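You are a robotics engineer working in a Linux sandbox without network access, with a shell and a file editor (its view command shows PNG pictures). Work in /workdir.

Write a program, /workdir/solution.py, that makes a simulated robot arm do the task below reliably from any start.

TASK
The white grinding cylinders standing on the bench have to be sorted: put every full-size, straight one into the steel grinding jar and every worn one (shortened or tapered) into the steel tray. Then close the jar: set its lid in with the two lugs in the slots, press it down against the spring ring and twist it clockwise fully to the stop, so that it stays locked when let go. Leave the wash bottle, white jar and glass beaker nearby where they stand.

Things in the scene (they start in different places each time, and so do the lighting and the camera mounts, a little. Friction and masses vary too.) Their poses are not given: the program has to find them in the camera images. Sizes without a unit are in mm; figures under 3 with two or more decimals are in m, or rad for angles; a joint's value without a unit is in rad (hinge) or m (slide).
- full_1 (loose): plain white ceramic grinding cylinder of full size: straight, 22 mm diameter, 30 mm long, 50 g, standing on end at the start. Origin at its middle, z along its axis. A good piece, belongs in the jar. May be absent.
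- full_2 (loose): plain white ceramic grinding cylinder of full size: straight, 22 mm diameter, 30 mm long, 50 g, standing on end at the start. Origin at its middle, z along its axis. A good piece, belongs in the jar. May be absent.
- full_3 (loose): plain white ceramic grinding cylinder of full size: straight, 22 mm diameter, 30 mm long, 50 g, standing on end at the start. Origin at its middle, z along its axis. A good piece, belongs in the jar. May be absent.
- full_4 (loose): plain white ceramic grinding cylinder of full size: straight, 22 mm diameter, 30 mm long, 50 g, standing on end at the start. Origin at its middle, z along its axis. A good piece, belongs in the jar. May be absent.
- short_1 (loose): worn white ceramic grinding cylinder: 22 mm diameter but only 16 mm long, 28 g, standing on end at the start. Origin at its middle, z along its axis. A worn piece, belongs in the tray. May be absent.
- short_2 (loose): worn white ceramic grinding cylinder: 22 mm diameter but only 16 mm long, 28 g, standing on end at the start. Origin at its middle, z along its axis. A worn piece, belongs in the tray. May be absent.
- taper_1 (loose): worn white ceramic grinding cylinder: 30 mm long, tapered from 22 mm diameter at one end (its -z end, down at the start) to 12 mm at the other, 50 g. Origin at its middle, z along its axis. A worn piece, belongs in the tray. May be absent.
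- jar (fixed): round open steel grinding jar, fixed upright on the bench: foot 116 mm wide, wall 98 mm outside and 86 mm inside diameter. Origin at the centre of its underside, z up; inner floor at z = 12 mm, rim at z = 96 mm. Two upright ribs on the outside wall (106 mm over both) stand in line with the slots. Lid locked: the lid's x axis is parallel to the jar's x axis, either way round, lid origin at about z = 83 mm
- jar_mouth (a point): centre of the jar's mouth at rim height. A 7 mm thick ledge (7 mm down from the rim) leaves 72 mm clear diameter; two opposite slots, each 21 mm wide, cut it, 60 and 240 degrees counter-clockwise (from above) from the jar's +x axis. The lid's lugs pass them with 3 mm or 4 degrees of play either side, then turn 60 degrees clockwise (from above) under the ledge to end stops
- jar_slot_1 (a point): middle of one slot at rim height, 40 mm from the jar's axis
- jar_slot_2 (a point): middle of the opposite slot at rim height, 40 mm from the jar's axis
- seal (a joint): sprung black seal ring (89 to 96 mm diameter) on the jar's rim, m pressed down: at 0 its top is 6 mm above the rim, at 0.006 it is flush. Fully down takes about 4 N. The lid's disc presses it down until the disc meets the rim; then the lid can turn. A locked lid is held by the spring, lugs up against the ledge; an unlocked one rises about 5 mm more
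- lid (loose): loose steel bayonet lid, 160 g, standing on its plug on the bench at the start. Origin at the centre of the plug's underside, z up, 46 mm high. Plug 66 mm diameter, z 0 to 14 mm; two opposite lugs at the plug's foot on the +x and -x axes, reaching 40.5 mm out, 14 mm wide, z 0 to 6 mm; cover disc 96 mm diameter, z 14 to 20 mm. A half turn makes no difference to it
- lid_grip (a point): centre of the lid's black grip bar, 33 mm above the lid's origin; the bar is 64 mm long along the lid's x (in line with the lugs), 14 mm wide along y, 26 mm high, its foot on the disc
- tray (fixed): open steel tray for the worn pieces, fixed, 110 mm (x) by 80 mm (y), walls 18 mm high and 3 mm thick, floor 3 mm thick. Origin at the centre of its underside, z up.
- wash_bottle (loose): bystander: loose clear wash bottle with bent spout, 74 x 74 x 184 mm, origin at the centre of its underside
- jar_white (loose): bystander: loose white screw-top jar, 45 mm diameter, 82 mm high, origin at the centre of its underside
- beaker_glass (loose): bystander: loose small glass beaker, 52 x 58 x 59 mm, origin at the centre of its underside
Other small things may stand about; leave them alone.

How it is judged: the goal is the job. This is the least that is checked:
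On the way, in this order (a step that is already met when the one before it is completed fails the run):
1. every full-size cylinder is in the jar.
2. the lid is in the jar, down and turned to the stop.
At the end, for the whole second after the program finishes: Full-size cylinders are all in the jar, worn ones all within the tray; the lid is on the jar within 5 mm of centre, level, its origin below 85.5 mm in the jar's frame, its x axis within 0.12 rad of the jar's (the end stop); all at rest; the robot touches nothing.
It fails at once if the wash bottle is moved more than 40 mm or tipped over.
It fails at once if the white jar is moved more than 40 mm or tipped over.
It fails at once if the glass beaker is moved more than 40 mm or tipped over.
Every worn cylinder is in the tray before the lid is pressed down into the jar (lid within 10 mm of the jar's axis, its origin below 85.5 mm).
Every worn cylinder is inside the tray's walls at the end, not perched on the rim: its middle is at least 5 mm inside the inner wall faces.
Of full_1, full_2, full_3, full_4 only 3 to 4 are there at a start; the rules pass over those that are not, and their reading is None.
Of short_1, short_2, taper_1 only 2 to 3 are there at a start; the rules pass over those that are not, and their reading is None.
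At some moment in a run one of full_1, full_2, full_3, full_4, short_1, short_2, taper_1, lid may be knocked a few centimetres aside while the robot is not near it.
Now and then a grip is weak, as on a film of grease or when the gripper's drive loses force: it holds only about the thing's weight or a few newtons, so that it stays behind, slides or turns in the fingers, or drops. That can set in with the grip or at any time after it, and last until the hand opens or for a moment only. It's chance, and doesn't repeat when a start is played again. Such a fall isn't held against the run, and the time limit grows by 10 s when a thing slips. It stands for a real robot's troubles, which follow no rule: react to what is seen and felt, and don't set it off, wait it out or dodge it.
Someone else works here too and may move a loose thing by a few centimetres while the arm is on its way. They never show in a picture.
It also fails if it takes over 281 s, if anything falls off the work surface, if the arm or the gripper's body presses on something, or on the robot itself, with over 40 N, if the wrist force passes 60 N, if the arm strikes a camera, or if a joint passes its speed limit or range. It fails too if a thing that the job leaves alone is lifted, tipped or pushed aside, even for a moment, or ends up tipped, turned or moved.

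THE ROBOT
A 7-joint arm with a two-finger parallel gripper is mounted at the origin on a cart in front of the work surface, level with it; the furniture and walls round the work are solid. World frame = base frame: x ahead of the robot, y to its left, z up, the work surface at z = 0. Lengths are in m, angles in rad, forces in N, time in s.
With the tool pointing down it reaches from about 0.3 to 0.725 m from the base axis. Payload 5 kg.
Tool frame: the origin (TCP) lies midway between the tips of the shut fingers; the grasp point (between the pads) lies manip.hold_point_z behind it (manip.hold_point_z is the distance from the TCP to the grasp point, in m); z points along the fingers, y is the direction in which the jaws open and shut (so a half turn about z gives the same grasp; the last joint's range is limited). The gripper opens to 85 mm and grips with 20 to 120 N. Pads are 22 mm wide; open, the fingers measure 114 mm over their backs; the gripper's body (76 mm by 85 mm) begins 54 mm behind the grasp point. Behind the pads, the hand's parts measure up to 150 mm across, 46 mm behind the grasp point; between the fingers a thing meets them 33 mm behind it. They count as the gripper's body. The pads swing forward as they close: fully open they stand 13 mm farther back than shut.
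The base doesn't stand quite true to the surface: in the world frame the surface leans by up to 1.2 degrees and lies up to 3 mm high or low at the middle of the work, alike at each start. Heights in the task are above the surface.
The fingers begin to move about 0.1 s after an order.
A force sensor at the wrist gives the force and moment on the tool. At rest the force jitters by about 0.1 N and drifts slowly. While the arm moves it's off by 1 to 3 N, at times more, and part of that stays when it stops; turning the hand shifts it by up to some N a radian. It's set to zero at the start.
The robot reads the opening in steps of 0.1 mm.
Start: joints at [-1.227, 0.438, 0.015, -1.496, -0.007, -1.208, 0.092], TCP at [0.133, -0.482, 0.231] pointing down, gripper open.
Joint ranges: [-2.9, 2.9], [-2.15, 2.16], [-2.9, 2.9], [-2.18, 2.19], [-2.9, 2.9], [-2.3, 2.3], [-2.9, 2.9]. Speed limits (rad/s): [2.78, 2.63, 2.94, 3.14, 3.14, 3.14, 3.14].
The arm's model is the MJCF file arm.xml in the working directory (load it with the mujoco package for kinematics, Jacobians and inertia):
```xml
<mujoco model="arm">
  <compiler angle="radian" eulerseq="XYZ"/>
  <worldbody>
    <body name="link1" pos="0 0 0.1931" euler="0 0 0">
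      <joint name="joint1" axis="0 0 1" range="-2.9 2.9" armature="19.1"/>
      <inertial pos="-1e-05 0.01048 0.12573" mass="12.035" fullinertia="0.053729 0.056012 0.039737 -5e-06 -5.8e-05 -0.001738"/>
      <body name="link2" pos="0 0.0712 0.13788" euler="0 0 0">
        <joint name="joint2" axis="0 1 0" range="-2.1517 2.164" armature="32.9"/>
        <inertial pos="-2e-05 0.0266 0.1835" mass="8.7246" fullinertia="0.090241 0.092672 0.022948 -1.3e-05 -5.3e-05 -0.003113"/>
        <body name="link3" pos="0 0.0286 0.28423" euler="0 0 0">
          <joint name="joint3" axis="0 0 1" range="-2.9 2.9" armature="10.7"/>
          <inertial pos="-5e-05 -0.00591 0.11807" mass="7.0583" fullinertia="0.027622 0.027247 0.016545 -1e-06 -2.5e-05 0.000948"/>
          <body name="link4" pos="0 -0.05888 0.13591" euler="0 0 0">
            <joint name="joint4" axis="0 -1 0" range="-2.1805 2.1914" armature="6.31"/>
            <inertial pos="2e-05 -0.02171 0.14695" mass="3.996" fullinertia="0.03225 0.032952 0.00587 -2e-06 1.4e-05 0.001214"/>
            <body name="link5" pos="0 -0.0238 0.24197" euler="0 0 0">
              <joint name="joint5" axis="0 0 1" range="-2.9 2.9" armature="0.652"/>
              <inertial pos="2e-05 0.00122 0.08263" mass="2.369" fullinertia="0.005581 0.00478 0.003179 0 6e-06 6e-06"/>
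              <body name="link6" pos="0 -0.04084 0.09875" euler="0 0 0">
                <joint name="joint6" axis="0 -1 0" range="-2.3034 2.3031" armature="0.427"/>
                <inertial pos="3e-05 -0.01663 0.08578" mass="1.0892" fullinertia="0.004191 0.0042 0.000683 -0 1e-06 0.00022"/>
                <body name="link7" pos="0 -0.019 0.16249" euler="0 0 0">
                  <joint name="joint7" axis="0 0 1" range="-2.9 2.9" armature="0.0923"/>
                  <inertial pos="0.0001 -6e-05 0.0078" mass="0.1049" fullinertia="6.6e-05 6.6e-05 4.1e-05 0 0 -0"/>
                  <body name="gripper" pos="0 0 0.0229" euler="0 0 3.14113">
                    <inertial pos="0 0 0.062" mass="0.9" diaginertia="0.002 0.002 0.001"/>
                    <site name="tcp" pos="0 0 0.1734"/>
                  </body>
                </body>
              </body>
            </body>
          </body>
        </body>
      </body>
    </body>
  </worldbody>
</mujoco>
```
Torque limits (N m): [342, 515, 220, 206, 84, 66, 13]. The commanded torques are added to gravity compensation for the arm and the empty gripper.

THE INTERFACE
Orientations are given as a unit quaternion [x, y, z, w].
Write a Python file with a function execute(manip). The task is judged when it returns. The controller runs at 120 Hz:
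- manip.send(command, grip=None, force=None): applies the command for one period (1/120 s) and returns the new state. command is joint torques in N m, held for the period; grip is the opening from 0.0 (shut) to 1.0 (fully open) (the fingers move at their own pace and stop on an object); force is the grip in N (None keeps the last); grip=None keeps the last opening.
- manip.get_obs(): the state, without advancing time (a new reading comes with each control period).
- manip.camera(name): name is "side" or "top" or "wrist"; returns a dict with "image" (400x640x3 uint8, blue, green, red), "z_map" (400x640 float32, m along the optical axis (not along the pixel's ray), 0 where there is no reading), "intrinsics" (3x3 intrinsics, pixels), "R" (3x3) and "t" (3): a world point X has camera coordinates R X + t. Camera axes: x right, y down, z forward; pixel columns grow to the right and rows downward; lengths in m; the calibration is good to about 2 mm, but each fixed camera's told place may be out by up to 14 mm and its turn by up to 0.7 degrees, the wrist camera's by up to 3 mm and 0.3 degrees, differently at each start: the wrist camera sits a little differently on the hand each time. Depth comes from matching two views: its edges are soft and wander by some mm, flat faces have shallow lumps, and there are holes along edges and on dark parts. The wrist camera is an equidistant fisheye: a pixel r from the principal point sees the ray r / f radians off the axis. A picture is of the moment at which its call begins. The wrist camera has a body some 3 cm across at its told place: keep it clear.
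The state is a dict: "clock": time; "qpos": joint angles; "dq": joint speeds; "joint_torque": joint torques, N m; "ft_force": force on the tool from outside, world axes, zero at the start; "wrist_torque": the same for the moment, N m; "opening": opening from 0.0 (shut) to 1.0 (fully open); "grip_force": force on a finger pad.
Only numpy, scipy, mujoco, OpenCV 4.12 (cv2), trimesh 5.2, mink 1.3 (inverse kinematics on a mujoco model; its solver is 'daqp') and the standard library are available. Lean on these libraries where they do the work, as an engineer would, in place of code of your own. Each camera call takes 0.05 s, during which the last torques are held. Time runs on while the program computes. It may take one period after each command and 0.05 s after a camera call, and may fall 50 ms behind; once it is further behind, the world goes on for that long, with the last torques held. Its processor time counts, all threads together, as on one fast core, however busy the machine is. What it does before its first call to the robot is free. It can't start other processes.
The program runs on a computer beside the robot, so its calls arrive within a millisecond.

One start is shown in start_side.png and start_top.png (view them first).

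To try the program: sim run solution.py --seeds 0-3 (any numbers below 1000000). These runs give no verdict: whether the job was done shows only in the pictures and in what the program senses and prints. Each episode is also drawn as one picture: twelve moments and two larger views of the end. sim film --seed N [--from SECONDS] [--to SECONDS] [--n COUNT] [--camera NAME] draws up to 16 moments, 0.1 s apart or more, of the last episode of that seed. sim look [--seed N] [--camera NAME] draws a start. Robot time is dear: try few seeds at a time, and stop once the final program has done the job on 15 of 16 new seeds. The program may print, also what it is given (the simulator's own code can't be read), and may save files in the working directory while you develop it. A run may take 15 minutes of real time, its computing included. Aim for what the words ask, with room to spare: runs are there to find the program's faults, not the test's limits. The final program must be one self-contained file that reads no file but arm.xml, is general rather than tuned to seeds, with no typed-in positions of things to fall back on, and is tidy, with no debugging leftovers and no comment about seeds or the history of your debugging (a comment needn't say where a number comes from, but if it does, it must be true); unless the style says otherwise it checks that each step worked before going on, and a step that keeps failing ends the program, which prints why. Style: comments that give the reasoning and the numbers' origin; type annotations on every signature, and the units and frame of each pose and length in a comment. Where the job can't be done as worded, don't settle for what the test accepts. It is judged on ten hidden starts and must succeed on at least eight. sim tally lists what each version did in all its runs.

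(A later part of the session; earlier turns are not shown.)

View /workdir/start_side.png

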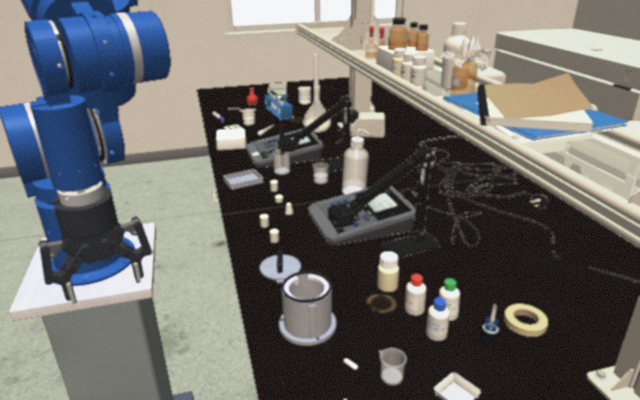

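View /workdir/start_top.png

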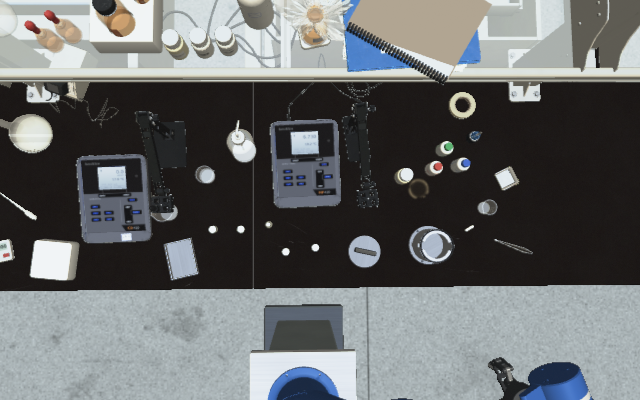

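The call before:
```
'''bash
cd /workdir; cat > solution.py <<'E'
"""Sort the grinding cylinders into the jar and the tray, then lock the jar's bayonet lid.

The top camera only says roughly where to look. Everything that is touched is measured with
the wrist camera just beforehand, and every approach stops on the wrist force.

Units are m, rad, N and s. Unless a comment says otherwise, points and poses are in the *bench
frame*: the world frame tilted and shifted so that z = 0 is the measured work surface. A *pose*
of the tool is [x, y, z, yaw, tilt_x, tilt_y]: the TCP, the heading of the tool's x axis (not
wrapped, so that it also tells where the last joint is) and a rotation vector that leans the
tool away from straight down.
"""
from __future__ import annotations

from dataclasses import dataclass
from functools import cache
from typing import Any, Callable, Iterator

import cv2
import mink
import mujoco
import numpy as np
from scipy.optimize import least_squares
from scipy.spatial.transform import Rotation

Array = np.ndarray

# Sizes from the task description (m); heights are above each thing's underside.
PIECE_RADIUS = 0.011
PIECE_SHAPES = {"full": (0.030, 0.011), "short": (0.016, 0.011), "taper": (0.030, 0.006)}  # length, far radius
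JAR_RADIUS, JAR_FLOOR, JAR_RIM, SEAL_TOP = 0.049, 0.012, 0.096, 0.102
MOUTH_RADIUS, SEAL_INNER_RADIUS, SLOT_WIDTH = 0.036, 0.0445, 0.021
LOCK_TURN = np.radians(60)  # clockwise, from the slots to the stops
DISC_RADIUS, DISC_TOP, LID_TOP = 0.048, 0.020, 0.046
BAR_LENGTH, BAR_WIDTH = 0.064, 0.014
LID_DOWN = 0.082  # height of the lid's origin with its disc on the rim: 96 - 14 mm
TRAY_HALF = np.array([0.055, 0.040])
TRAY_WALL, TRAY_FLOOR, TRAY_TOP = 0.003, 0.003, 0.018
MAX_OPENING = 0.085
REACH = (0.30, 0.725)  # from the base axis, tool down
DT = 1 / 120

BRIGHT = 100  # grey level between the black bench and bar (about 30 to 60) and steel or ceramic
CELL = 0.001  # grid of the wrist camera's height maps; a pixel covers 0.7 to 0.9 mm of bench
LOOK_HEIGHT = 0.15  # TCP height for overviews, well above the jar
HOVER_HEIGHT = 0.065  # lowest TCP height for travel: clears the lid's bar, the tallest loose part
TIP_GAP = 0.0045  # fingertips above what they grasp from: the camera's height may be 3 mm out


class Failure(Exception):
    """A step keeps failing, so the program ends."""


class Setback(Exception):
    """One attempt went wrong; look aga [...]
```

    heights = cv2.dilate(heights, np.ones((2, 2), np.uint8))
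    along = np.linspace(-0.9, 0.9, 12)[:, None]
    outline = np.vstack([along * np.eye(2)[i] + sign * np.eye(2)[1 - i] for i in (0, 1) for sign in (-1, 1)])
    wall = TRAY_HALF - TRAY_WALL / 2
    points = np.vstack([outline * wall, outline[::2] * (wall - 0.006), outline[::2] * (wall + 0.006)])
    expected = np.repeat([TRAY_TOP - 0.001, TRAY_FLOOR, 0.0], [48, 24, 24]).astype(np.float32)
    cells = np.rint((square_grid(0.036, 0.002).reshape(-1, 2) + half) / CELL).astype(int)
    yaws = np.arange(0, np.pi, np.radians(3))
    errors = np.array([misfit(heights, cells, np.rint(points @ spin(yaw)[:2, :2].T / CELL).astype(int), expected)
                       for yaw in yaws])
    turn, place = np.unravel_index(errors.argmin(), errors.shape)
    if errors[turn, place] > 0.0025:
        raise Failure("the tray is not where the top camera showed it")
    return guess + cells[place] * CELL - half, yaws[turn]


@dataclass
class Piece:
    """A grinding cylinder at rest."""
    kind: str  # a key of PIECE_SHAPES
    xy: Array  # its middle
    base: float  # height of what it rests on
    axis: float | None  # heading of its axis if it lies on its side (towards a taper's narrow end)
    error: float  # how well the model fits (m)


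@cache
def piece_models() -> list[tuple[str, float | None, Array, Array]]:
    """Kind, axis, cell offsets and heights (m) of each way a piece can rest, seen from above.

    The edge itself is left out because depth wanders there; a band outside it must be empty.
    """
    grid = square_grid(0.020, 0.002).reshape(-1, 2)
    offsets = np.rint(grid / CELL).astype(int)
    models = []
    for kind, (length, far_radius) in PIECE_SHAPES.items():
        slope = (PIECE_RADIUS - far_radius) / length
        radius = np.linalg.norm(grid, axis=1)
        standing = np.clip((PIECE_RADIUS - radius) / max(slope, 1e-6), 0.0, length)
        shapes = [(None, radius - PIECE_RADIUS, standing)]
        for axis in np.arange(0, 2 * np.pi if slope else np.pi, np.pi / 18):
            along, across = (grid @ spin(axis)[:2, :2]).T
            girth = (PIECE_RADIUS + far_radius) / 2 - slope * along
            lying = girth + np.sqrt(np.maximum(girth ** 2 - across ** 2, 0.0))
            shapes.append((axis, np.maximum(np.abs(along) - length / 2, np.abs(across) - girth), lying))
        for axis, outside, height in shapes:
            used = (outside < -0.0015) | ((outside > 0.002) & (outside < 0.004))
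            models.append((kind, axis, offsets[used], np.where(outside < 0, height, 0.0)[used].astype(np.float32)))
    return models


def find_pieces(view: View, xy: Array, radius: float, base: float = 0.0) -> list[Piece]:
    """The pieces within radius of xy that rest at height base, best fitting first."""
    half = round((radius + 0.025) / CELL) * CELL
    heights = np.maximum(view.height_map(xy, half) - np.float32(base), 0)
    # A piece's middle is on the ridge of a raised patch that is about as wide as a piece.
    inset = cv2.distanceTransform((heights > 0.009).astype(np.uint8), cv2.DIST_L2, 5) * CELL
    widest = cv2.dilate(inset, np.ones((9, 9), np.uint8))
    cells = np.argwhere((inset > 0.005) & (inset > widest - 0.003) & (widest < 0.016)
                        & (heights > 0.012) & (heights < 0.036))
    cells = cells[np.linalg.norm(cells * CELL - half, axis=1) < radius]
    if not len(cells):
        return []
    models = piece_models()
    errors = np.array([misfit(heights, cells, offsets, expected) for _, _, offsets, expected in models])
    pieces = []
    while errors.min() < 0.0019:
        model, cell = np.unravel_index(errors.argmin(), errors.shape)
        kind, axis = models[model][:2]
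        pieces.append(Piece(kind, xy + cells[cell] * CELL - half, base, axis, float(errors.min())))
        errors[:, np.linalg.norm(cells - cells[cell], axis=1) * CELL < 0.016] = np.inf
    return pieces


def count_in_jar(view: View, jar: Array) -> float:
    """Volume under the top of the jar's contents, in full-size pieces, from a view down the axis."""
    half = 0.040
    inside = np.linalg.norm(square_grid(half, CELL), axis=-1) < half
    view.valid = view.valid & (view.points[..., 2] < LID_DOWN - 0.004)  # leave the ledge out
    depth = view.height_map(jar, half)[inside] - JAR_FLOOR
    return float(depth[depth > 0.005].sum() * CELL ** 2 / (np.pi * PIECE_RADIUS ** 2 * PIECE_SHAPES["full"][0]))


@dataclass
class Lid:
    """The lid's pose."""
    centre: Array  # middle of the disc's top face
    normal: Array  # of that face
    yaw: float = 0.0  # heading of the bar


def find_discs(view: View, xy: Array, radius: float) -> Iterator[Lid]:
    """Flat bright discs of the lid's size near xy, even if tilted or partly hidden by the fingers."""
    height = np.ascontiguousarray(view.points[..., 2])
    smooth = cv2.morphologyEx(height, cv2.MORPH_GRADIENT, np.ones((3, 3), np.uint8)) < 0.003
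    bright = view.grey > BRIGHT
    count, labels, stats, _ = cv2.connectedComponentsWithStats(
        (view.near(xy, radius + DISC_RADIUS) & bright & smooth & (height > 0.012)).astype(np.uint8), connectivity=4)
    cell = 0.0005
    grid = square_grid(0.08, cell)
    distance = np.linalg.norm(square_grid(DISC_RADIUS + 0.004, cell), axis=-1)
    template = np.select([distance < DISC_RADIUS, distance < DISC_RADIUS + 0.004], [1.0, -1.0]).astype(np.float32)
    for label in sorted(range(1, count), key=lambda i: -stats[i, cv2.CC_STAT_AREA]):
        if stats[label, cv2.CC_STAT_AREA] < 1500:  # under a third of the disc in the farthest view
            return
        middle, normal = fit_plane(view.points[labels == label].astype(float))
        # Depth says which bright pixels are in the plane; the picture gives their exact edge.
        in_plane = view.valid & (np.abs((view.points - middle) @ normal) < 0.002)
        in_plane = cv2.dilate(in_plane.astype(np.uint8), np.ones((5, 5), np.uint8)) > 0
        axes = lean_to(normal).as_matrix()[:, :2]
        level = (np.median(view.grey[labels == label]) + 40.0) / 2  # half way to black
        face = view.sample(np.where(in_plane, view.grey, 0), middle + grid @ axes.T) > level
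        score = cv2.matchTemplate(face.astype(np.float32), template, cv2.TM_CCORR)
        centre = grid[tuple(np.array(np.unravel_index(score.argmax(), score.shape)) + len(template) // 2)]
        edge = grid[cv2.Canny(face.astype(np.uint8) * 255, 100, 200) > 0]
        edge = edge[np.abs(np.linalg.norm(edge - centre, axis=1) - DISC_RADIUS) < 0.002]
        bearings = np.unique(np.floor(np.degrees(np.arctan2(*(edge - centre).T)) / 5))
        if len(bearings) < 32:  # of 72: too little of a circle
            continue
        fit = least_squares(lambda c: np.linalg.norm(edge - c[:2], axis=1) - c[2], np.r_[centre, DISC_RADIUS],
                            loss="cauchy", f_scale=0.0004)
        yield Lid(middle + axes @ fit.x[:2], normal)


def find_lid(view: View, xy: Array, radius: float) -> Lid | None:
    """The lid within radius of xy, if it lies there with its bar up."""
    for lid in find_discs(view, xy, radius):
        local = (view.points[view.near(lid.centre, 0.06)] - lid.centre) @ lean_to(lid.normal).as_matrix()
        bar = local[(np.abs(local[:, 2] - (LID_TOP - DISC_TOP)) < 0.004)
                    & (np.linalg.norm(local[:, :2], axis=1) < BAR_LENGTH / 2 + 0.004), :2]
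        if len(bar) > 200:
            spread, directions = np.linalg.eigh(np.cov(bar.T))
            if spread[1] > 5 * spread[0]:  # 21 for the whole bar
                lid.yaw = np.arctan2(directions[1, 1], directions[0, 1])
                return lid
    return None


# --------------------------------------------------------------------------------------- job

class Job:
    """The task's steps, and what has been learnt about the scene."""

    def __init__(self, manip: Any) -> None:
        cv2.setNumThreads(1)  # all threads' time counts against the clock
        piece_models()
        self.manip = manip
        self.arm = Arm(manip)
        self.home = self.arm.pose  # out of the top camera's way
        # Corrections to the wrist camera's told mounting, in the tool frame.
        self.mount_turn, self.mount_shift = np.eye(3), np.zeros(3)
        self.overview = read_overview(self.top_view())
        self.top_shift = np.zeros(2)  # the top camera's error, once known
        self.tall = self.overview.tall  # (n, 3) points that travel must clear
        self.jar, self.slot_yaw = self.overview.jar, 0.0
        self.tray, self.tray_yaw = self.overview.tray, 0.0
        self.lid_xy = self.overview.lid
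        self.in_jar = 0  # pieces let go inside the jar's mouth
        self.setbacks = 0
        shot = manip.camera("wrist")
        tcp, axes = self.arm.tool_in_world()
        self.camera_offset = (-shot["t"] @ shot["R"] - tcp) @ axes  # tool frame

    def report(self, text: str) -> None:
        """Print a line with the time."""
        print(f"{self.arm.state['clock']:6.1f} s  {text}")

    # Seeing and travelling

    def top_view(self) -> View:
        """A picture from the top camera, in the world frame."""
        shot = self.manip.camera("top")
        return View(shot, shot["R"].T, -shot["t"] @ shot["R"], fisheye=False)

    def snap(self) -> tuple[dict, Array, Array]:
        """A raw wrist picture, with the TCP and the tool's axes (world frame) at that moment."""
        self.arm.hold(0.1)
        self.arm.rest()
        tcp, axes = self.arm.tool_in_world()
        return self.manip.camera("wrist"), tcp, axes

    def develop(self, shot: dict, tcp: Array, axes: Array, hide: float | None = 0.003) -> View:
        """A raw wrist picture in the bench frame, less the hand and hide (m) more below the TCP."""
        to_bench, origin = self.arm.bench_axes.T, self.arm.bench_origin
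        view = View(shot, to_bench @ axes @ self.mount_turn @ axes.T @ shot["R"].T,
                    to_bench @ (-shot["t"] @ shot["R"] + axes @ self.mount_shift - origin), fisheye=True)
        if hide is not None:
            view.hide_hand(pose_from_axes(to_bench @ (tcp - origin), to_bench @ axes, 0.0), hide)
        return view

    def look(self, hide: float | None = 0.003) -> View:
        """Look from where the hand is."""
        return self.develop(*self.snap(), hide)

    def camera_over(self, xy: Array, yaw: float, z: float = LOOK_HEIGHT) -> None:
        """Bring the wrist camera over xy (as nearly as the arm reaches), with the TCP at height z or more."""
        tcp = xy - (tool_axes(make_pose(xy, z, yaw)) @ self.camera_offset)[:2]
        radius = np.linalg.norm(tcp)
        self.travel(make_pose(tcp * np.clip(radius, REACH[0] + 0.04, REACH[1] - 0.04) / radius, z, yaw))

    def look_at(self, xy: Array) -> View:
        """An overview with xy in the middle of what the fingers leave free."""
        self.camera_over(xy + [0.03, 0.0], 0.0)
        return self.look()

    def free_height(self, poses: Array, z: float, load: float) -> float:
        """Lowest TCP height from z up at which all the poses clear the tall things."""
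        for pose in poses:
            near = self.tall[np.linalg.norm(self.tall[:, :2] - pose[:2], axis=1) < 0.2]
            while clearance(at_height(pose, z), near, self.arm.opening * MAX_OPENING, load) < 0.014:
                z += 0.005
                if z > 0.3:
                    raise Setback("there is no free way there")
        return z

    def travel(self, goal: Array, load: float = 0.0) -> None:
        """Go up, across and down to the goal, or as near above it as is free.

        A load (its radius in m) is carried slowly and as low as can be, so that it stays close if it drops.
        """
        arm = self.arm
        end = self.free_height([goal], goal[2], load)
        cruise = self.free_height(np.linspace(arm.pose, goal, 30)[3:], max(end, HOVER_HEIGHT + 0.01 * (load > 0)), load)
        if arm.pose[2] < cruise - 0.001:
            arm.move(at_height(arm.pose, cruise), 0.2)
        self.check_load(load)
        arm.move(at_height(goal, cruise), 0.2 if load else 0.35)
        arm.move(at_height(goal, end), 0.2)
        self.check_load(load)

    def check_load(self, load: float) -> None:
        """The fingers run shut when they lose what they held; nothing they hold is under 12 mm."""
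        if load and self.arm.width < 0.010:
            raise Setback("it slipped out of the fingers")

    def recover(self, setback: Setback) -> None:
        """Count a setback and get the hand clear for another try."""
        self.report(f"setback: {setback}")
        self.setbacks += 1
        if self.arm.pose[2] < HOVER_HEIGHT:
            self.arm.move(at_height(self.arm.pose, HOVER_HEIGHT), 0.1)
        if self.setbacks > 12:
            raise Failure(f"too many setbacks, the last: {setback}")

    def obstacles(self, view: View, xy: Array) -> Array:
        """Points on whatever stands near xy, above the tray's floor."""
        seen = thin_out(view.points[view.near(xy, 0.13) & (view.points[..., 2] > 0.007)], 0.004)
        return np.vstack([seen, self.tall[np.linalg.norm(self.tall[:, :2] - xy, axis=1) < 0.2]])

    def roomiest(self, options: list[tuple[Array, float]], obstacles: Array) -> tuple[Array, float, float]:
        """Of (pose, finger gap) options to be reached from above, the best, with its clearance."""
        def room(pose: Array, width: float) -> float:
            lifts = (0.0, 0.03, 0.06, 0.09) if np.linalg.norm(pose[4:]) > 0.05 else (0.0,)
            return min(clearance(at_height(pose, pose[2] + lift), obstacles, width) for lift in lifts)

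        # Room beyond 14 mm is no better; then the least turning and leaning wins.
        rooms = [room(*option) for option in options]
        best = int(np.argmax([min(r, 0.014) - 0.001 * abs(pose[3] - self.arm.pose[3]) - 0.008 * np.linalg.norm(pose[4:])
                              for r, (pose, _) in zip(rooms, options)]))
        return *options[best], rooms[best]

    # Measuring the fixed things

    def calibrate_at_jar(self) -> None:
        """Measure the bench plane, the jar and the wrist camera's mounting from two opposite views.

        Turning the hand half round reverses the mounting errors, so the mean of the two views is
        true and half their difference is the error.
        """
        bearing = np.arctan2(self.jar[1], self.jar[0])
        self.camera_over(self.jar, bearing - np.pi / 2, LOOK_HEIGHT + 0.02)
        self.jar = locate_jar(self.look(), self.jar)
        snaps = []
        for yaw in (bearing - np.pi / 2, bearing + np.pi / 2):
            self.camera_over(self.jar, yaw)
            snaps.append(self.snap())
        first_axes = snaps[0][2]

        planes = [view.bench_plane(view.near(self.jar, 0.25)) for view in (self.develop(*s) for s in snaps)]
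        normal = planes[0][1] + planes[1][1]
        normal /= np.linalg.norm(normal)
        self.mount_turn = Rotation.from_rotvec(np.cross(planes[0][1], normal) @ first_axes).as_matrix()
        level = np.mean([point @ normal for point, _ in planes])
        self.arm.bench_axes, self.arm.bench_origin = lean_to(normal).as_matrix(), level * normal
        self.arm.restart()

        views = [self.develop(*s) for s in snaps]
        (first, first_yaw), (second, second_yaw) = (measure_jar(v, locate_jar(v, self.jar)) for v in views)
        difference = wrap(second_yaw - first_yaw, np.pi)
        if np.linalg.norm(second - first) > 0.012 or abs(difference) > np.radians(4):
            raise Failure("the two views of the jar disagree")
        self.jar, self.slot_yaw = (first + second) / 2, first_yaw + difference / 2
        self.mount_shift = np.r_[self.jar - first, 0.0] @ first_axes
        self.report(f"jar at {np.round(self.jar, 4)}, slots at {np.degrees(self.slot_yaw):.1f} deg")

        # The jar also shows how far out the top camera is, and its known shape replaces its blur.
        self.top_shift = self.jar - self.overview.jar
        tall = self.tall + np.r_[self.top_shift, 0.0]
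        wall = [np.r_[self.jar + JAR_RADIUS * heading(a), z]
                for a in np.arange(0, 2 * np.pi, 0.12) for z in np.linspace(0.012, SEAL_TOP, 10)]
        self.tall = np.vstack([tall[np.linalg.norm(tall[:, :2] - self.jar, axis=1) > 0.075], wall])
        self.lid_xy = self.overview.lid + self.top_shift

    def locate_tray(self) -> None:
        """Measure the tray while it is empty."""
        guess = self.overview.tray + self.top_shift
        self.tray, self.tray_yaw = measure_tray(self.look_at(guess), guess)
        self.report(f"tray at {np.round(self.tray, 3)}, heading {np.degrees(self.tray_yaw):.0f} deg")

    # Sorting

    def in_tray(self, piece: Piece) -> bool:
        """Whether its middle is well inside the walls (5 mm is asked; on the floor it is 8 or more)."""
        local = (piece.xy - self.tray) @ spin(self.tray_yaw)[:2, :2]
        return bool((np.abs(local) < TRAY_HALF - TRAY_WALL - 0.006).all())

    def pieces_in(self, view: View, xy: Array, radius: float) -> list[Piece]:
        """The pieces in a view near xy: on the bench, in the tray or dropped on the lid."""
        pieces = [p for p in find_pieces(view, xy, radius) if not self.in_tray(p)]
        if np.linalg.norm(xy - self.tray) < radius + TRAY_HALF[0]:
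            pieces += [p for p in find_pieces(view, xy, radius, TRAY_FLOOR) if self.in_tray(p)]
        if np.linalg.norm(xy - self.lid_xy) < radius + DISC_RADIUS:
            pieces += find_pieces(view, self.lid_xy, DISC_RADIUS, DISC_TOP)
        return [p for p in pieces if np.linalg.norm(p.xy - self.jar) > JAR_RADIUS]

    def sweep(self, spots: list[Array]) -> list[Piece]:
        """Look over the spots with the wrist camera; the pieces found that are not yet in the tray."""
        found: list[Piece] = []
        # Work along the bench from the nearer end, each view taking in all spots within 90 mm.
        spots = sorted(spots, key=lambda s: s[1])
        if spots and abs(spots[-1][1] - self.arm.pose[1]) < abs(spots[0][1] - self.arm.pose[1]):
            spots.reverse()
        while spots:
            group = np.array([s for s in spots if np.linalg.norm(s - spots[0]) < 0.15])
            middle = (group.min(axis=0) + group.max(axis=0)) / 2
            spots = [s for s in spots[1:] if np.linalg.norm(s - middle) > 0.09]
            view = self.look_at(middle)
            found += [p for p in self.pieces_in(view, middle, 0.16)
                      if not self.in_tray(p) and all(np.linalg.norm(p.xy - q.xy) > 0.015 for q in found)]
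            lid = find_lid(view, middle, 0.15)
            if lid is not None:
                self.lid_xy = lid.centre[:2]
        return found

    def strip(self) -> list[Array]:
        """Spots on the stretch of bench that pieces are carried over, and a little past its ends."""
        along = (self.jar - self.tray) / np.linalg.norm(self.jar - self.tray)
        return list(np.linspace(self.tray - 0.03 * along, self.jar + 0.1 * along, 17) + [0.03, 0.0])

    def specks_from_top(self) -> list[Array]:
        """Take the arm out of the top camera's way and see where pieces may lie."""
        self.travel(self.home)
        return [speck + self.top_shift for speck in read_overview(self.top_view()).specks]

    def plan_grasp(self, piece: Piece, view: View) -> tuple[Array, float]:
        """Pose and finger gap for picking the piece up."""
        obstacles = self.obstacles(view, piece.xy)
        length = PIECE_SHAPES[piece.kind][0]
        if piece.axis is None:
            own = np.linalg.norm(obstacles[:, :2] - piece.xy, axis=1) < PIECE_RADIUS + 0.005
            grips = [(yaw, 2 * PIECE_RADIUS) for yaw in usable_yaws(piece.xy, 0.0, np.pi / 12)]
        else:
            local = np.abs((obstacles[:, :2] - piece.xy) @ spin(piece.axis)[:2, :2])
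            own = (local < [length / 2 + 0.005, PIECE_RADIUS + 0.005]).all(axis=1)
            grips = [(yaw, 2 * PIECE_RADIUS) for yaw in usable_yaws(piece.xy, piece.axis, np.pi)]
            grips += [(yaw, length) for yaw in usable_yaws(piece.xy, piece.axis + np.pi / 2, np.pi)]
        obstacles = obstacles[~own | (obstacles[:, 2] > piece.base + 0.036)]
        # Straight down with 8 mm of slack a side if there is room; else closer, or leaning away
        # from a tall neighbour (about the jaws' axis, raised so that the pads' corners stay clear).
        for slacks, pitches, needed in (((0.016,), (0.0,), 0.006), ((0.016, 0.008), (0.0, -0.25, 0.25, -0.5, 0.5), 0.001)):
            options = [(np.r_[piece.xy, piece.base + TIP_GAP + 0.011 * abs(np.sin(pitch)), yaw,
                              pitch * heading(yaw + np.pi / 2)], size + slack)
                       for yaw, size in grips for slack in slacks for pitch in pitches]
            pose, width, room = self.roomiest(options, obstacles)
            if room > needed:
                return pose, width
        raise Setback(f"no room for the fingers round a {piece.kind} piece")

    def pick(self, xy: Array) -> Piece | None:
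        """Pick up the piece last seen at xy; None if there is none near."""
        arm = self.arm
        arm.order_grip(0.045)
        pose = make_pose(xy, HOVER_HEIGHT, 0.0)
        # Look, line up and look again until the piece is seen to stay right under the hand.
        for attempt in range(5):
            self.travel(at_height(pose, HOVER_HEIGHT))
            view = self.look()
            pieces = [p for p in self.pieces_in(view, xy, 0.08) if not self.in_tray(p) and in_reach(p.xy)]
            if not pieces:
                return None
            piece = min(pieces, key=lambda p: np.linalg.norm(p.xy - xy))
            stayed = np.linalg.norm(piece.xy - xy) < 0.004
            xy = piece.xy
            grasp, width = self.plan_grasp(piece, view)
            if stayed and (attempt > 0 or abs(grasp[3] - pose[3]) < 0.3):
                break
            pose = make_pose(xy, HOVER_HEIGHT, grasp[3])
        else:
            raise Setback("the piece doesn't keep still")
        arm.order_grip(width)
        arm.move(at_height(grasp, max(arm.pose[2], piece.base + 0.05)))
        arm.move(at_height(grasp, piece.base + 0.042), 0.15)
        if arm.lower(grasp[2], 0.04, 6.0) and arm.pose[2] > grasp[2] + 0.005:
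            raise Setback("a finger landed on something")
        arm.grip(0.0)
        if not 0.012 < arm.width < 0.034:
            arm.grip(width)
            raise Setback("the fingers missed the piece")
        self.report(f"holding a {piece.kind} piece from {np.round(xy, 3)}, {1000 * arm.width:.1f} mm wide")
        arm.move(at_height(arm.pose, arm.pose[2] + 0.02), 0.08)
        self.check_load(PIECE_RADIUS)
        return piece

    def put_in_jar(self) -> None:
        """Let the held piece go inside the jar's mouth."""
        arm = self.arm
        # Each piece goes a little to another side, so that they don't pile up into the lid's way.
        yaw = (0.0, 0.0, -np.pi / 2, -np.pi / 2)[self.in_jar % 4]
        xy = self.jar + (-1) ** self.in_jar * 0.012 * heading(yaw)
        self.travel(make_pose(xy, SEAL_TOP + 0.04, yaw), load=0.016)
        if arm.lower(JAR_RIM - 0.012, 0.05, 6.0) and arm.pose[2] > JAR_RIM:
            self.report("the piece touched down early")
        self.in_jar += arm.width > 0.010
        arm.grip(arm.width + 0.007)
        arm.move(at_height(arm.pose, SEAL_TOP + 0.025), 0.15)

    def put_in_tray(self, piece: Piece) -> None:
        """Set the held piece down in the emptiest part of the tray."""
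        arm = self.arm
        # The jaws open across the tray, so three pieces fit in a row along it.
        yaw = min(usable_yaws(self.tray, self.tray_yaw, np.pi), key=lambda y: abs(y - arm.pose[3]))
        self.travel(make_pose(self.tray - 0.03 * heading(yaw), HOVER_HEIGHT + 0.01, yaw), load=0.016)
        view = self.look(hide=0.015)
        points = view.points[view.near(self.tray, 0.07) & (view.points[..., 2] > 0.010)]
        local = (points[:, :2] - self.tray) @ spin(yaw)[:2, :2]
        taken = local[(np.abs(local) < TRAY_HALF - TRAY_WALL - 0.005).all(axis=1), 0]
        # The far end first: the camera then always has a clear view of what is already there.
        place = min((0.030, 0.0, -0.030), key=lambda x: np.count_nonzero(np.abs(taken - x) < 0.015) // 30)
        arm.move(make_pose(self.tray + place * heading(yaw), arm.pose[2], yaw), 0.15)
        arm.move(at_height(arm.pose, 0.05), 0.15)
        arm.lower(TRAY_FLOOR + TIP_GAP + 0.0005, 0.035, 4.0)
        held = arm.width > 0.010
        arm.grip(max(arm.width, 2 * PIECE_RADIUS) + 0.010)
        arm.move(at_height(arm.pose, HOVER_HEIGHT), 0.12)
        if not held:
            raise Setback(f"the {piece.kind} piece slipped out over the tray")

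    def deliver(self, pieces: list[Piece]) -> None:
        """Take the pieces where they belong, those nearest the tray first."""
        for seen in sorted(pieces, key=lambda p: np.linalg.norm(p.xy - self.tray)):
            try:
                piece = self.pick(seen.xy)
                if piece is None:
                    raise Setback(f"the {seen.kind} piece is no longer at {np.round(seen.xy, 3)}")
                if piece.kind == "full":
                    self.put_in_jar()
                else:
                    self.put_in_tray(piece)
            except Setback as setback:
                self.recover(setback)  # the next sweep finds the piece again

    def count_sorted(self) -> tuple[int, int]:
        """How many pieces are in the jar and in the tray."""
        worn = sum(self.in_tray(p) for p in self.pieces_in(self.look_at(self.tray), self.tray, 0.07))
        self.camera_over(self.jar, 0.0)
        volume = count_in_jar(self.look(), self.jar)
        self.report(f"{worn} pieces in the tray; {self.in_jar} let go in the jar, which holds the volume of {volume:.1f}")
        return max(self.in_jar, round(volume)), worn

    def sort_pieces(self) -> None:
        """Sort until the bench is seen to be clear and all the pieces are accounted for."""
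        specks = [speck + self.top_shift for speck in self.overview.specks]
        pieces = self.sweep(specks)
        self.report(f"found: {', '.join(p.kind for p in pieces)}")
        # A piece moved between two views would count twice, and a stray speck once too often.
        total = min(len(pieces), sum(any(np.linalg.norm(p.xy - s) < 0.06 for p in pieces) for s in specks))
        for _ in range(8):
            self.deliver(pieces)
            pieces = self.sweep(self.strip() + [p.xy for p in pieces])
            if pieces:
                continue
            full, worn = self.count_sorted()
            if full >= 3 and worn >= 2 and full + worn >= total:
                return
            pieces = self.sweep(self.specks_from_top())
            if not pieces:
                raise Failure(f"a piece is missing: {full} in the jar and {worn} in the tray, of {total}")
        raise Failure("pieces are still left on the bench")

    # Closing the jar

    def view_lid(self) -> tuple[Lid, View]:
        """Look straight down on the lid, searching for it if it isn't where it was."""
        self.arm.order_grip(0.045)
        for attempt in range(4):
            self.camera_over(self.lid_xy, 0.0, LOOK_HEIGHT + 0.02 * self.over_jar(self.lid_xy))
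            view = self.look()
            lid = find_lid(view, self.lid_xy, 0.15)
            if lid is None:
                self.sweep(self.strip())
                continue
            moved = np.linalg.norm(lid.centre[:2] - self.lid_xy)
            self.lid_xy = lid.centre[:2]
            if moved < 0.03:
                return lid, view
        raise Failure("the lid can't be found with its bar up")

    def over_jar(self, xy: Array) -> bool:
        """Whether a lid centred at xy would rest on the jar."""
        return bool(np.linalg.norm(xy - self.jar) < JAR_RADIUS)

    def is_seated(self, lid: Lid) -> bool:
        """Whether the plug is in the mouth: the origin is then at 88 mm or less, on the ledge at 96."""
        return bool(np.linalg.norm(lid.centre[:2] - self.jar) < 0.005 and lid.centre[2] - DISC_TOP < 0.092
                    and lid.normal[2] > np.cos(np.radians(4)))

    def turn_left(self, yaw: float) -> float:
        """Clockwise angle from a bar heading to the stops."""
        return wrap(yaw - (self.slot_yaw - LOCK_TURN), np.pi)

    def grasp_lid(self, lid: Lid, view: View) -> Lid:
        """Close the fingers on the bar; returns the lid as last seen."""
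        arm = self.arm
        width = BAR_WIDTH + 0.022
        turn = max(self.turn_left(lid.yaw), 0.0) + 0.15 if self.is_seated(lid) else 0.0
        obstacles = self.obstacles(view, lid.centre[:2])
        obstacles = obstacles[np.linalg.norm(obstacles[:, :2] - lid.centre[:2], axis=1) > DISC_RADIUS + 0.006]

        def grasp_of(lid: Lid, yaw: float) -> Array:
            return np.r_[lid.centre + TIP_GAP * lid.normal, yaw, lean_to(lid.normal).as_rotvec()[:2]]

        grasp, _, room = self.roomiest([(grasp_of(lid, yaw), width)
                                        for yaw in usable_yaws(lid.centre[:2], lid.yaw, np.pi, turn)], obstacles)
        if room < 0.002:
            raise Setback("no room for the hand at the lid")
        arm.order_grip(width + 0.02)
        self.travel(make_pose(grasp[:2], grasp[2] + 0.055, grasp[3]))
        # Someone may have moved it while the arm was on its way.
        again = find_lid(self.look(), lid.centre[:2], 0.08)
        if again is None or np.linalg.norm(again.centre - lid.centre) > 0.005 or abs(wrap(again.yaw - lid.yaw, np.pi)) > 0.1:
            raise Setback("the lid has moved")
        arm.order_grip(width)
        arm.move(np.r_[grasp[:3] + 0.032 * lid.normal, grasp[3:]], 0.12)
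        zero = arm.force[2]
        if arm.move(grasp, 0.035, lambda: arm.force[2] - zero > 7.0) and arm.pose[2] > grasp[2] + 0.004:
            raise Setback("a finger landed on the lid's bar")
        arm.grip(0.0, 80.0)  # 80 N over the 22 mm pads carries some 1.7 N m of twist
        if abs(arm.width - BAR_WIDTH) > 0.003:
            self.release_lid()
            raise Setback("the fingers missed the lid's bar")
        return lid

    def release_lid(self) -> None:
        """Open the fingers and rise clear of the bar."""
        self.lid_xy = self.arm.pose[:2]
        self.arm.grip(BAR_WIDTH + 0.022)
        self.arm.move(at_height(self.arm.pose, self.arm.pose[2] + 0.04), 0.12)

    def lid_in_hand(self) -> tuple[Array, Array]:
        """Middle of the disc's top face and the lid's axes, both in the tool frame, as seen now."""
        pose = self.arm.pose
        self.check_load(DISC_RADIUS)
        axes = tool_axes(pose)
        for disc in find_discs(self.look(hide=None), pose[:2], 0.03):
            centre, normal = (disc.centre - pose[:3]) @ axes, disc.normal @ axes
            # At least half of the bar must still be between the pads.
            if np.linalg.norm(centre[:2]) < 0.010 and centre[2] < 0.013 and -normal[2] > np.cos(np.radians(8)):
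                along = np.cross(normal, [0.0, 1.0, 0.0])  # the jaws square the bar up
                along /= np.linalg.norm(along)
                return centre, np.c_[along, np.cross(normal, along), normal]
        raise Setback("the lid has slid in the fingers")

    def pose_for_lid(self, hold: tuple[Array, Array], z: float, yaw: float) -> Array:
        """Tool pose that puts the held lid level on the jar's axis, its origin at height z."""
        centre, lid_axes = hold
        axes = spin(yaw) @ lid_axes.T
        return pose_from_axes(np.r_[self.jar, z + DISC_TOP] - axes @ centre, axes, yaw)

    def bring_lid(self, lid: Lid, rest_xy: Array, offset: float) -> tuple[tuple[Array, Array], float]:
        """Carry the grasped lid to just over the slots, turned by offset; returns the hold and its yaw."""
        arm = self.arm
        try:
            arm.move(at_height(arm.pose, arm.pose[2] + 0.03), 0.08)
            hold = self.lid_in_hand()
            yaw = min(usable_yaws(self.jar, self.slot_yaw + offset, np.pi, LOCK_TURN + 0.2),
                      key=lambda y: abs(y - arm.pose[3]))
            self.travel(self.pose_for_lid(hold, SEAL_TOP + 0.01, yaw), load=DISC_RADIUS)
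            hold = self.lid_in_hand()
            arm.move(self.pose_for_lid(hold, SEAL_TOP, yaw), 0.08)
            return hold, yaw
        except Setback:
            self.lid_xy = arm.pose[:2]
            if arm.width > 0.010:
                self.set_lid_down(rest_xy)
            raise

    def set_lid_down(self, xy: Array) -> None:
        """Stand the held lid on the bench at xy, to take hold of it afresh."""
        arm = self.arm
        if np.linalg.norm(arm.pose[:2] - xy) > 0.01:
            self.travel(make_pose(xy, HOVER_HEIGHT, arm.pose[3]), load=DISC_RADIUS)
        arm.lower(DISC_TOP + TIP_GAP, 0.03, 6.0)
        self.release_lid()

    def press_and_twist(self, hold: tuple[Array, Array], yaw: float) -> None:
        """Press the held lid down on the rim and turn it clockwise until the stops resist."""
        arm = self.arm
        gap = arm.pose[2] - self.pose_for_lid(hold, 0.0, yaw)[2]  # the lid's origin is this high now
        offset = arm.pose[2] - gap
        # The seal takes 4 N and the lid's weight is 1.6 N; 11 N means metal on metal. The extra
        # travel allows for the bar sliding up until the disc meets the fingertips.
        zero = arm.force[2]
        for z, speed in ((LID_DOWN + 0.004, 0.015), (LID_DOWN - hold[0][2] - 0.004, 0.005)):
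            if arm.move(at_height(arm.pose, z + offset), speed, lambda: arm.force[2] - zero > 11.0):
                break
        z = arm.pose[2] - offset
        self.report(f"lid pressed to {1000 * z:.1f} mm with {arm.force[2] - zero:.1f} N")
        if z > LID_DOWN + 0.003:
            raise Setback("the lid doesn't go down")
        # The lugs have 1 mm of room under the ledge, so the height is simply held while turning.
        turn = self.turn_left(yaw) + np.radians(7)
        zero_torque = arm.state["wrist_torque"][2]
        stopped = arm.follow(lambda s: self.pose_for_lid(hold, z, yaw - s * turn), turn / 0.4, 0.3,
                             lambda: arm.state["wrist_torque"][2] - zero_torque > 0.9)
        self.report(f"twist {'met resistance' if stopped else 'ran out'} "
                    f"{np.degrees(self.turn_left(arm.pose[3])):.1f} deg before the expected stop")

    def close_jar(self) -> None:
        """Put the lid on and lock it, going by what the camera shows after each try."""
        rest_xy = self.lid_xy
        misses = 0
        for _ in range(9):
            lid, view = self.view_lid()
            left = self.turn_left(lid.yaw)
            if self.is_seated(lid):
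                self.report(f"lid seen at {1000 * (lid.centre[2] - DISC_TOP):.1f} mm, {np.degrees(left):.1f} deg before the stop")
                if abs(left) < np.radians(3) and lid.centre[2] - DISC_TOP < 0.0855:
                    return
            elif not self.over_jar(self.lid_xy):
                rest_xy = self.lid_xy
            try:
                self.grasp_lid(lid, view)
                if self.is_seated(lid):
                    hold, yaw = (np.array([0.0, 0.0, TIP_GAP]), np.diag([1.0, -1.0, -1.0])), self.arm.pose[3]
                else:
                    # If the lugs caught on the ledge before, try a little to either side.
                    hold, yaw = self.bring_lid(lid, rest_xy, np.radians((0, 3, -3)[misses % 3]))
                try:
                    self.press_and_twist(hold, yaw)
                except Setback:
                    misses += 1
                    raise
                finally:
                    self.release_lid()
            except Setback as setback:
                self.recover(setback)
        raise Failure("the lid won't lock")

    def run(self) -> None:
        """The whole task."""
        self.calibrate_at_jar()
        self.locate_tray()
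        self.sort_pieces()
        self.close_jar()
        self.report("done: pieces sorted, lid locked")


def execute(manip: Any) -> None:
    """Do the task, or stop and say why it can't be done."""
    try:
        Job(manip).run()
    except (Failure, Setback) as reason:
        print(f"stopped: {reason}")
E
cat > dev/off.py <<'E'
import sys;sys.path.insert(0,'.')
import pickle,glob,time,cv2,numpy as np
from solution import *
np.set_printoptions(precision=4,suppress=True,linewidth=200)
for f in sorted(glob.glob('dev/cap[01]_*')):
    s=pickle.load(open(f,'rb'))['top'];t=time.time()
    o=read_overview(View(s,s['R'].T,-s['t']@s['R'],False));print(o.jar,o.lid,o.tray,np.array(o.specks).round(2).tolist(),len(o.tall),time.time()-t)
d=pickle.load(open(sorted(glob.glob('dev/cap1_*'))[-1],'rb'))
for i,c in enumerate(d['w'][:12]):
    t=time.time()
    v=View(c,c['R'].T,-c['t']@c['R'],True);p,n=v.bench_plane(v.near(c['fk'][0],.25))
    B=lean_to(n).as_matrix();org=n*(p@n)
    v=View(c,B.T@c['R'].T,B.T@(-c['t']@c['R']-org),True);v.hide_hand(pose_from_axes(B.T@(c['fk'][0]-org),B.T@c['fk'][1],0),.003)
    xy=v.position[:2]
    print(i,xy,[(q.kind,q.xy.round(3).tolist(),q.axis,round(q.error*1e3,2)) for q in find_pieces(v,xy,.25)],time.time()-t)
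    t=time.time();print('   ',find_lid(v,xy,.2),time.time()-t)
    if i in(4,5,6): g=locate_jar(v,o.jar);print('   jar',g,measure_jar(v,g),count_in_jar(v,g))
    if i in(10,11): t=time.time();print('   tray',measure_tray(v,o.tray),time.time()-t)
E
python dev/off.py
```

```text
[ 0.465 -0.354] [ 0.429 -0.165] [0.402 0.384] [[0.42, -0.32], [0.45, 0.07], [0.44, 0.16], [0.45, -0.02], [0.45, 0.25], [0.52, 0.28], [0.53, 0.2], [0.53, 0.12]] 1691 3.23390531539917
[ 0.45  -0.195] [ 0.495 -0.363] [0.462 0.372] [[0.46, -0.02], [0.46, 0.15], [0.46, 0.06], [0.54, 0.11], [0.55, 0.18]] 1430 0.5655524730682373
[ 0.45  -0.195] [ 0.495 -0.363] [0.462 0.372] [[0.46, -0.02], [0.46, 0.15], [0.46, 0.06], [0.54, 0.11], [0.55, 0.18]] 1430 0.6857964992523193
0 [ 0.5185 -0.3082] [('short', [0.509, -0.331], np.float64(0.0), 1.56), ('short', [0.489, -0.324], np.float64(0.0), 1.56), ('short', [0.499, -0.4], np.float64(0.0), 1.67), ('full', [0.474, -0.33], np.float64(0.3490658503988659), 1.86)] 5.55094575881958
    Lid(centre=array([ 0.4897, -0.3628,  0.0199]), normal=array([-0.0014,  0.0019,  1.    ]), yaw=np.float64(1.4222672783403585)) 0.07558441162109375
1 [ 0.4594 -0.4064] [('short', [0.481, -0.396], np.float64(0.0), 1.32), ('short', [0.48, -0.322], np.float64(0.0), 1.48), ('short', [0.501, -0.395], np.float64(0.0), 1.51), ('full', [0.467, -0.385], np.float64(2.6179938779914944), 1.79), ('full', [0.519, -0.334], np.float64(2.2689280275926285), 1.85)] 0.07439875602722168
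    Lid(centre=array([ 0.4914, -0.3594,  0.0199]), normal=array([ 0.0014, -0.0001,  1.    ]), yaw=np.float64(1.4159394376356553)) 0.19438600540161133
2 [ 0.3651 -0.3582] [('short', [0.489, -0.323], np.float64(0.0), 1.35), ('short', [0.493, -0.399], np.float64(0.0), 1.61), ('short', [0.476, -0.394], np.float64(0.0), 1.72), ('full', [0.53, -0.349], np.float64(0.0), 1.76), ('full', [0.528, -0.365], np.float64(2.96705972839036), 1.85), ('short', [0.521, -0.387], np.float64(1.5707963267948966), 1.85)] 0.18935132026672363
    Lid(centre=array([ 0.4946, -0.3607,  0.02  ]), normal=array([0.0006, 0.002 , 1.    ]), yaw=np.float64(1.404310355773661)) 0.04260849952697754
3 [ 0.4208 -0.2493] [('short', [0.486, -0.327], np.float64(0.0), 1.29), ('short', [0.512, -0.331], np.float64(0.0), 1.61), ('short', [0.479, -0.401], np.float64(0.0), 1.71), ('short', [0.513, -0.397], np.float64(0.0), 1.78), ('full', [0.473, -0.337], np.float64(0.5235987755982988), 1.8)] 0.05007123947143555
    Lid(centre=array([ 0.4931, -0.3646,  0.0199]), normal=array([ 0.0025, -0.0014,  1.    ]), yaw=np.float64(1.440549998497385)) 0.13011932373046875
4 [ 0.4007 -0.0596] [('full', [0.447, -0.028], None, 0.88), ('full', [0.606, 0.039], None, 1.31), ('full', [0.61, -0.106], None, 1.61)] 0.18546175956726074
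    None 0.045487165451049805
   jar [ 0.4422 -0.198 ] (array([ 0.4438, -0.2029]), np.float64(-1.965318847187787)) 1.022162914276123
5 [ 0.4985 -0.1188] [('full', [0.452, 0.049], None, 0.68), ('short', [0.53, 0.103], None, 0.91), ('full', [0.444, -0.027], None, 0.91), ('short', [0.489, -0.324], np.float64(0.0), 1.32), ('short', [0.506, -0.329], np.float64(0.0), 1.44), ('full', [0.516, -0.342], np.float64(2.0943951023931953), 1.71), ('full', [0.473, -0.335], np.float64(1.7453292519943295), 1.83), ('full', [0.592, 0.063], None, 1.87)] 0.07693624496459961
    Lid(centre=array([ 0.4899, -0.3614,  0.0201]), normal=array([-0.0041,  0.0063,  1.    ]), yaw=np.float64(1.4219430646964302)) 0.07661199569702148
   jar [ 0.4407 -0.1974] (array([ 0.439 , -0.1998]), np.float64(1.2046060270099395)) 0.9371126294136047
6 [ 0.4392 -0.2165] [('full', [0.445, -0.023], None, 0.66), ('full', [0.607, -0.099], None, 1.81)] 0.0635828971862793
    None 0.1561732292175293
   jar [ 0.4415 -0.1956] (array([ 0.4413, -0.1955]), np.float64(1.1796102118815157)) 0.7333205342292786
7 [ 0.4793 -0.0266] [('full', [0.443, -0.023], None, 0.55), ('full', [0.447, 0.145], None, 0.63), ('full', [0.456, 0.053], None, 0.72), ('full', [0.615, -0.104], None, 1.71)] 0.06680727005004883
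    None 0.05633997917175293
8 [0.4795 0.0734] [('short', [0.533, 0.106], None, 0.4), ('full', [0.454, 0.053], None, 0.43), ('full', [0.446, 0.144], None, 0.71), ('taper', [0.532, 0.183], None, 1.68)] 0.05313897132873535
    None 0.06019091606140137
9 [0.5386 0.1709] [('short', [0.531, 0.102], None, 0.28), ('full', [0.454, 0.049], None, 0.55), ('full', [0.446, 0.143], None, 0.58), ('full', [0.444, -0.026], None, 0.69), ('taper', [0.532, 0.179], None, 1.08), ('full', [0.596, 0.072], None, 1.38)] 0.08744168281555176
    None 0.05728626251220703
10 [0.4985 0.3811] [('full', [0.445, 0.143], None, 0.65), ('full', [0.51, 0.458], None, 1.5), ('taper', [0.53, 0.18], None, 1.69)] 0.04974770545959473
    None 0.043805837631225586
   tray (array([0.45 , 0.368]), np.float64(0.20943951023931956)) 0.04030966758728027
11 [0.4981 0.222 ] [('full', [0.452, 0.051], None, 0.55), ('short', [0.529, 0.103], None, 0.68), ('full', [0.445, 0.143], None, 1.04), ('full', [0.599, 0.074], None, 1.31), ('full', [0.444, -0.022], None, 1.54), ('full', [0.509, 0.459], None, 1.56), ('taper', [0.531, 0.179], None, 1.6)] 0.05098700523376465
    None 0.048909902572631836
   tray (array([0.45, 0.37]), np.float64(0.20943951023931956)) 0.05463719367980957
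```

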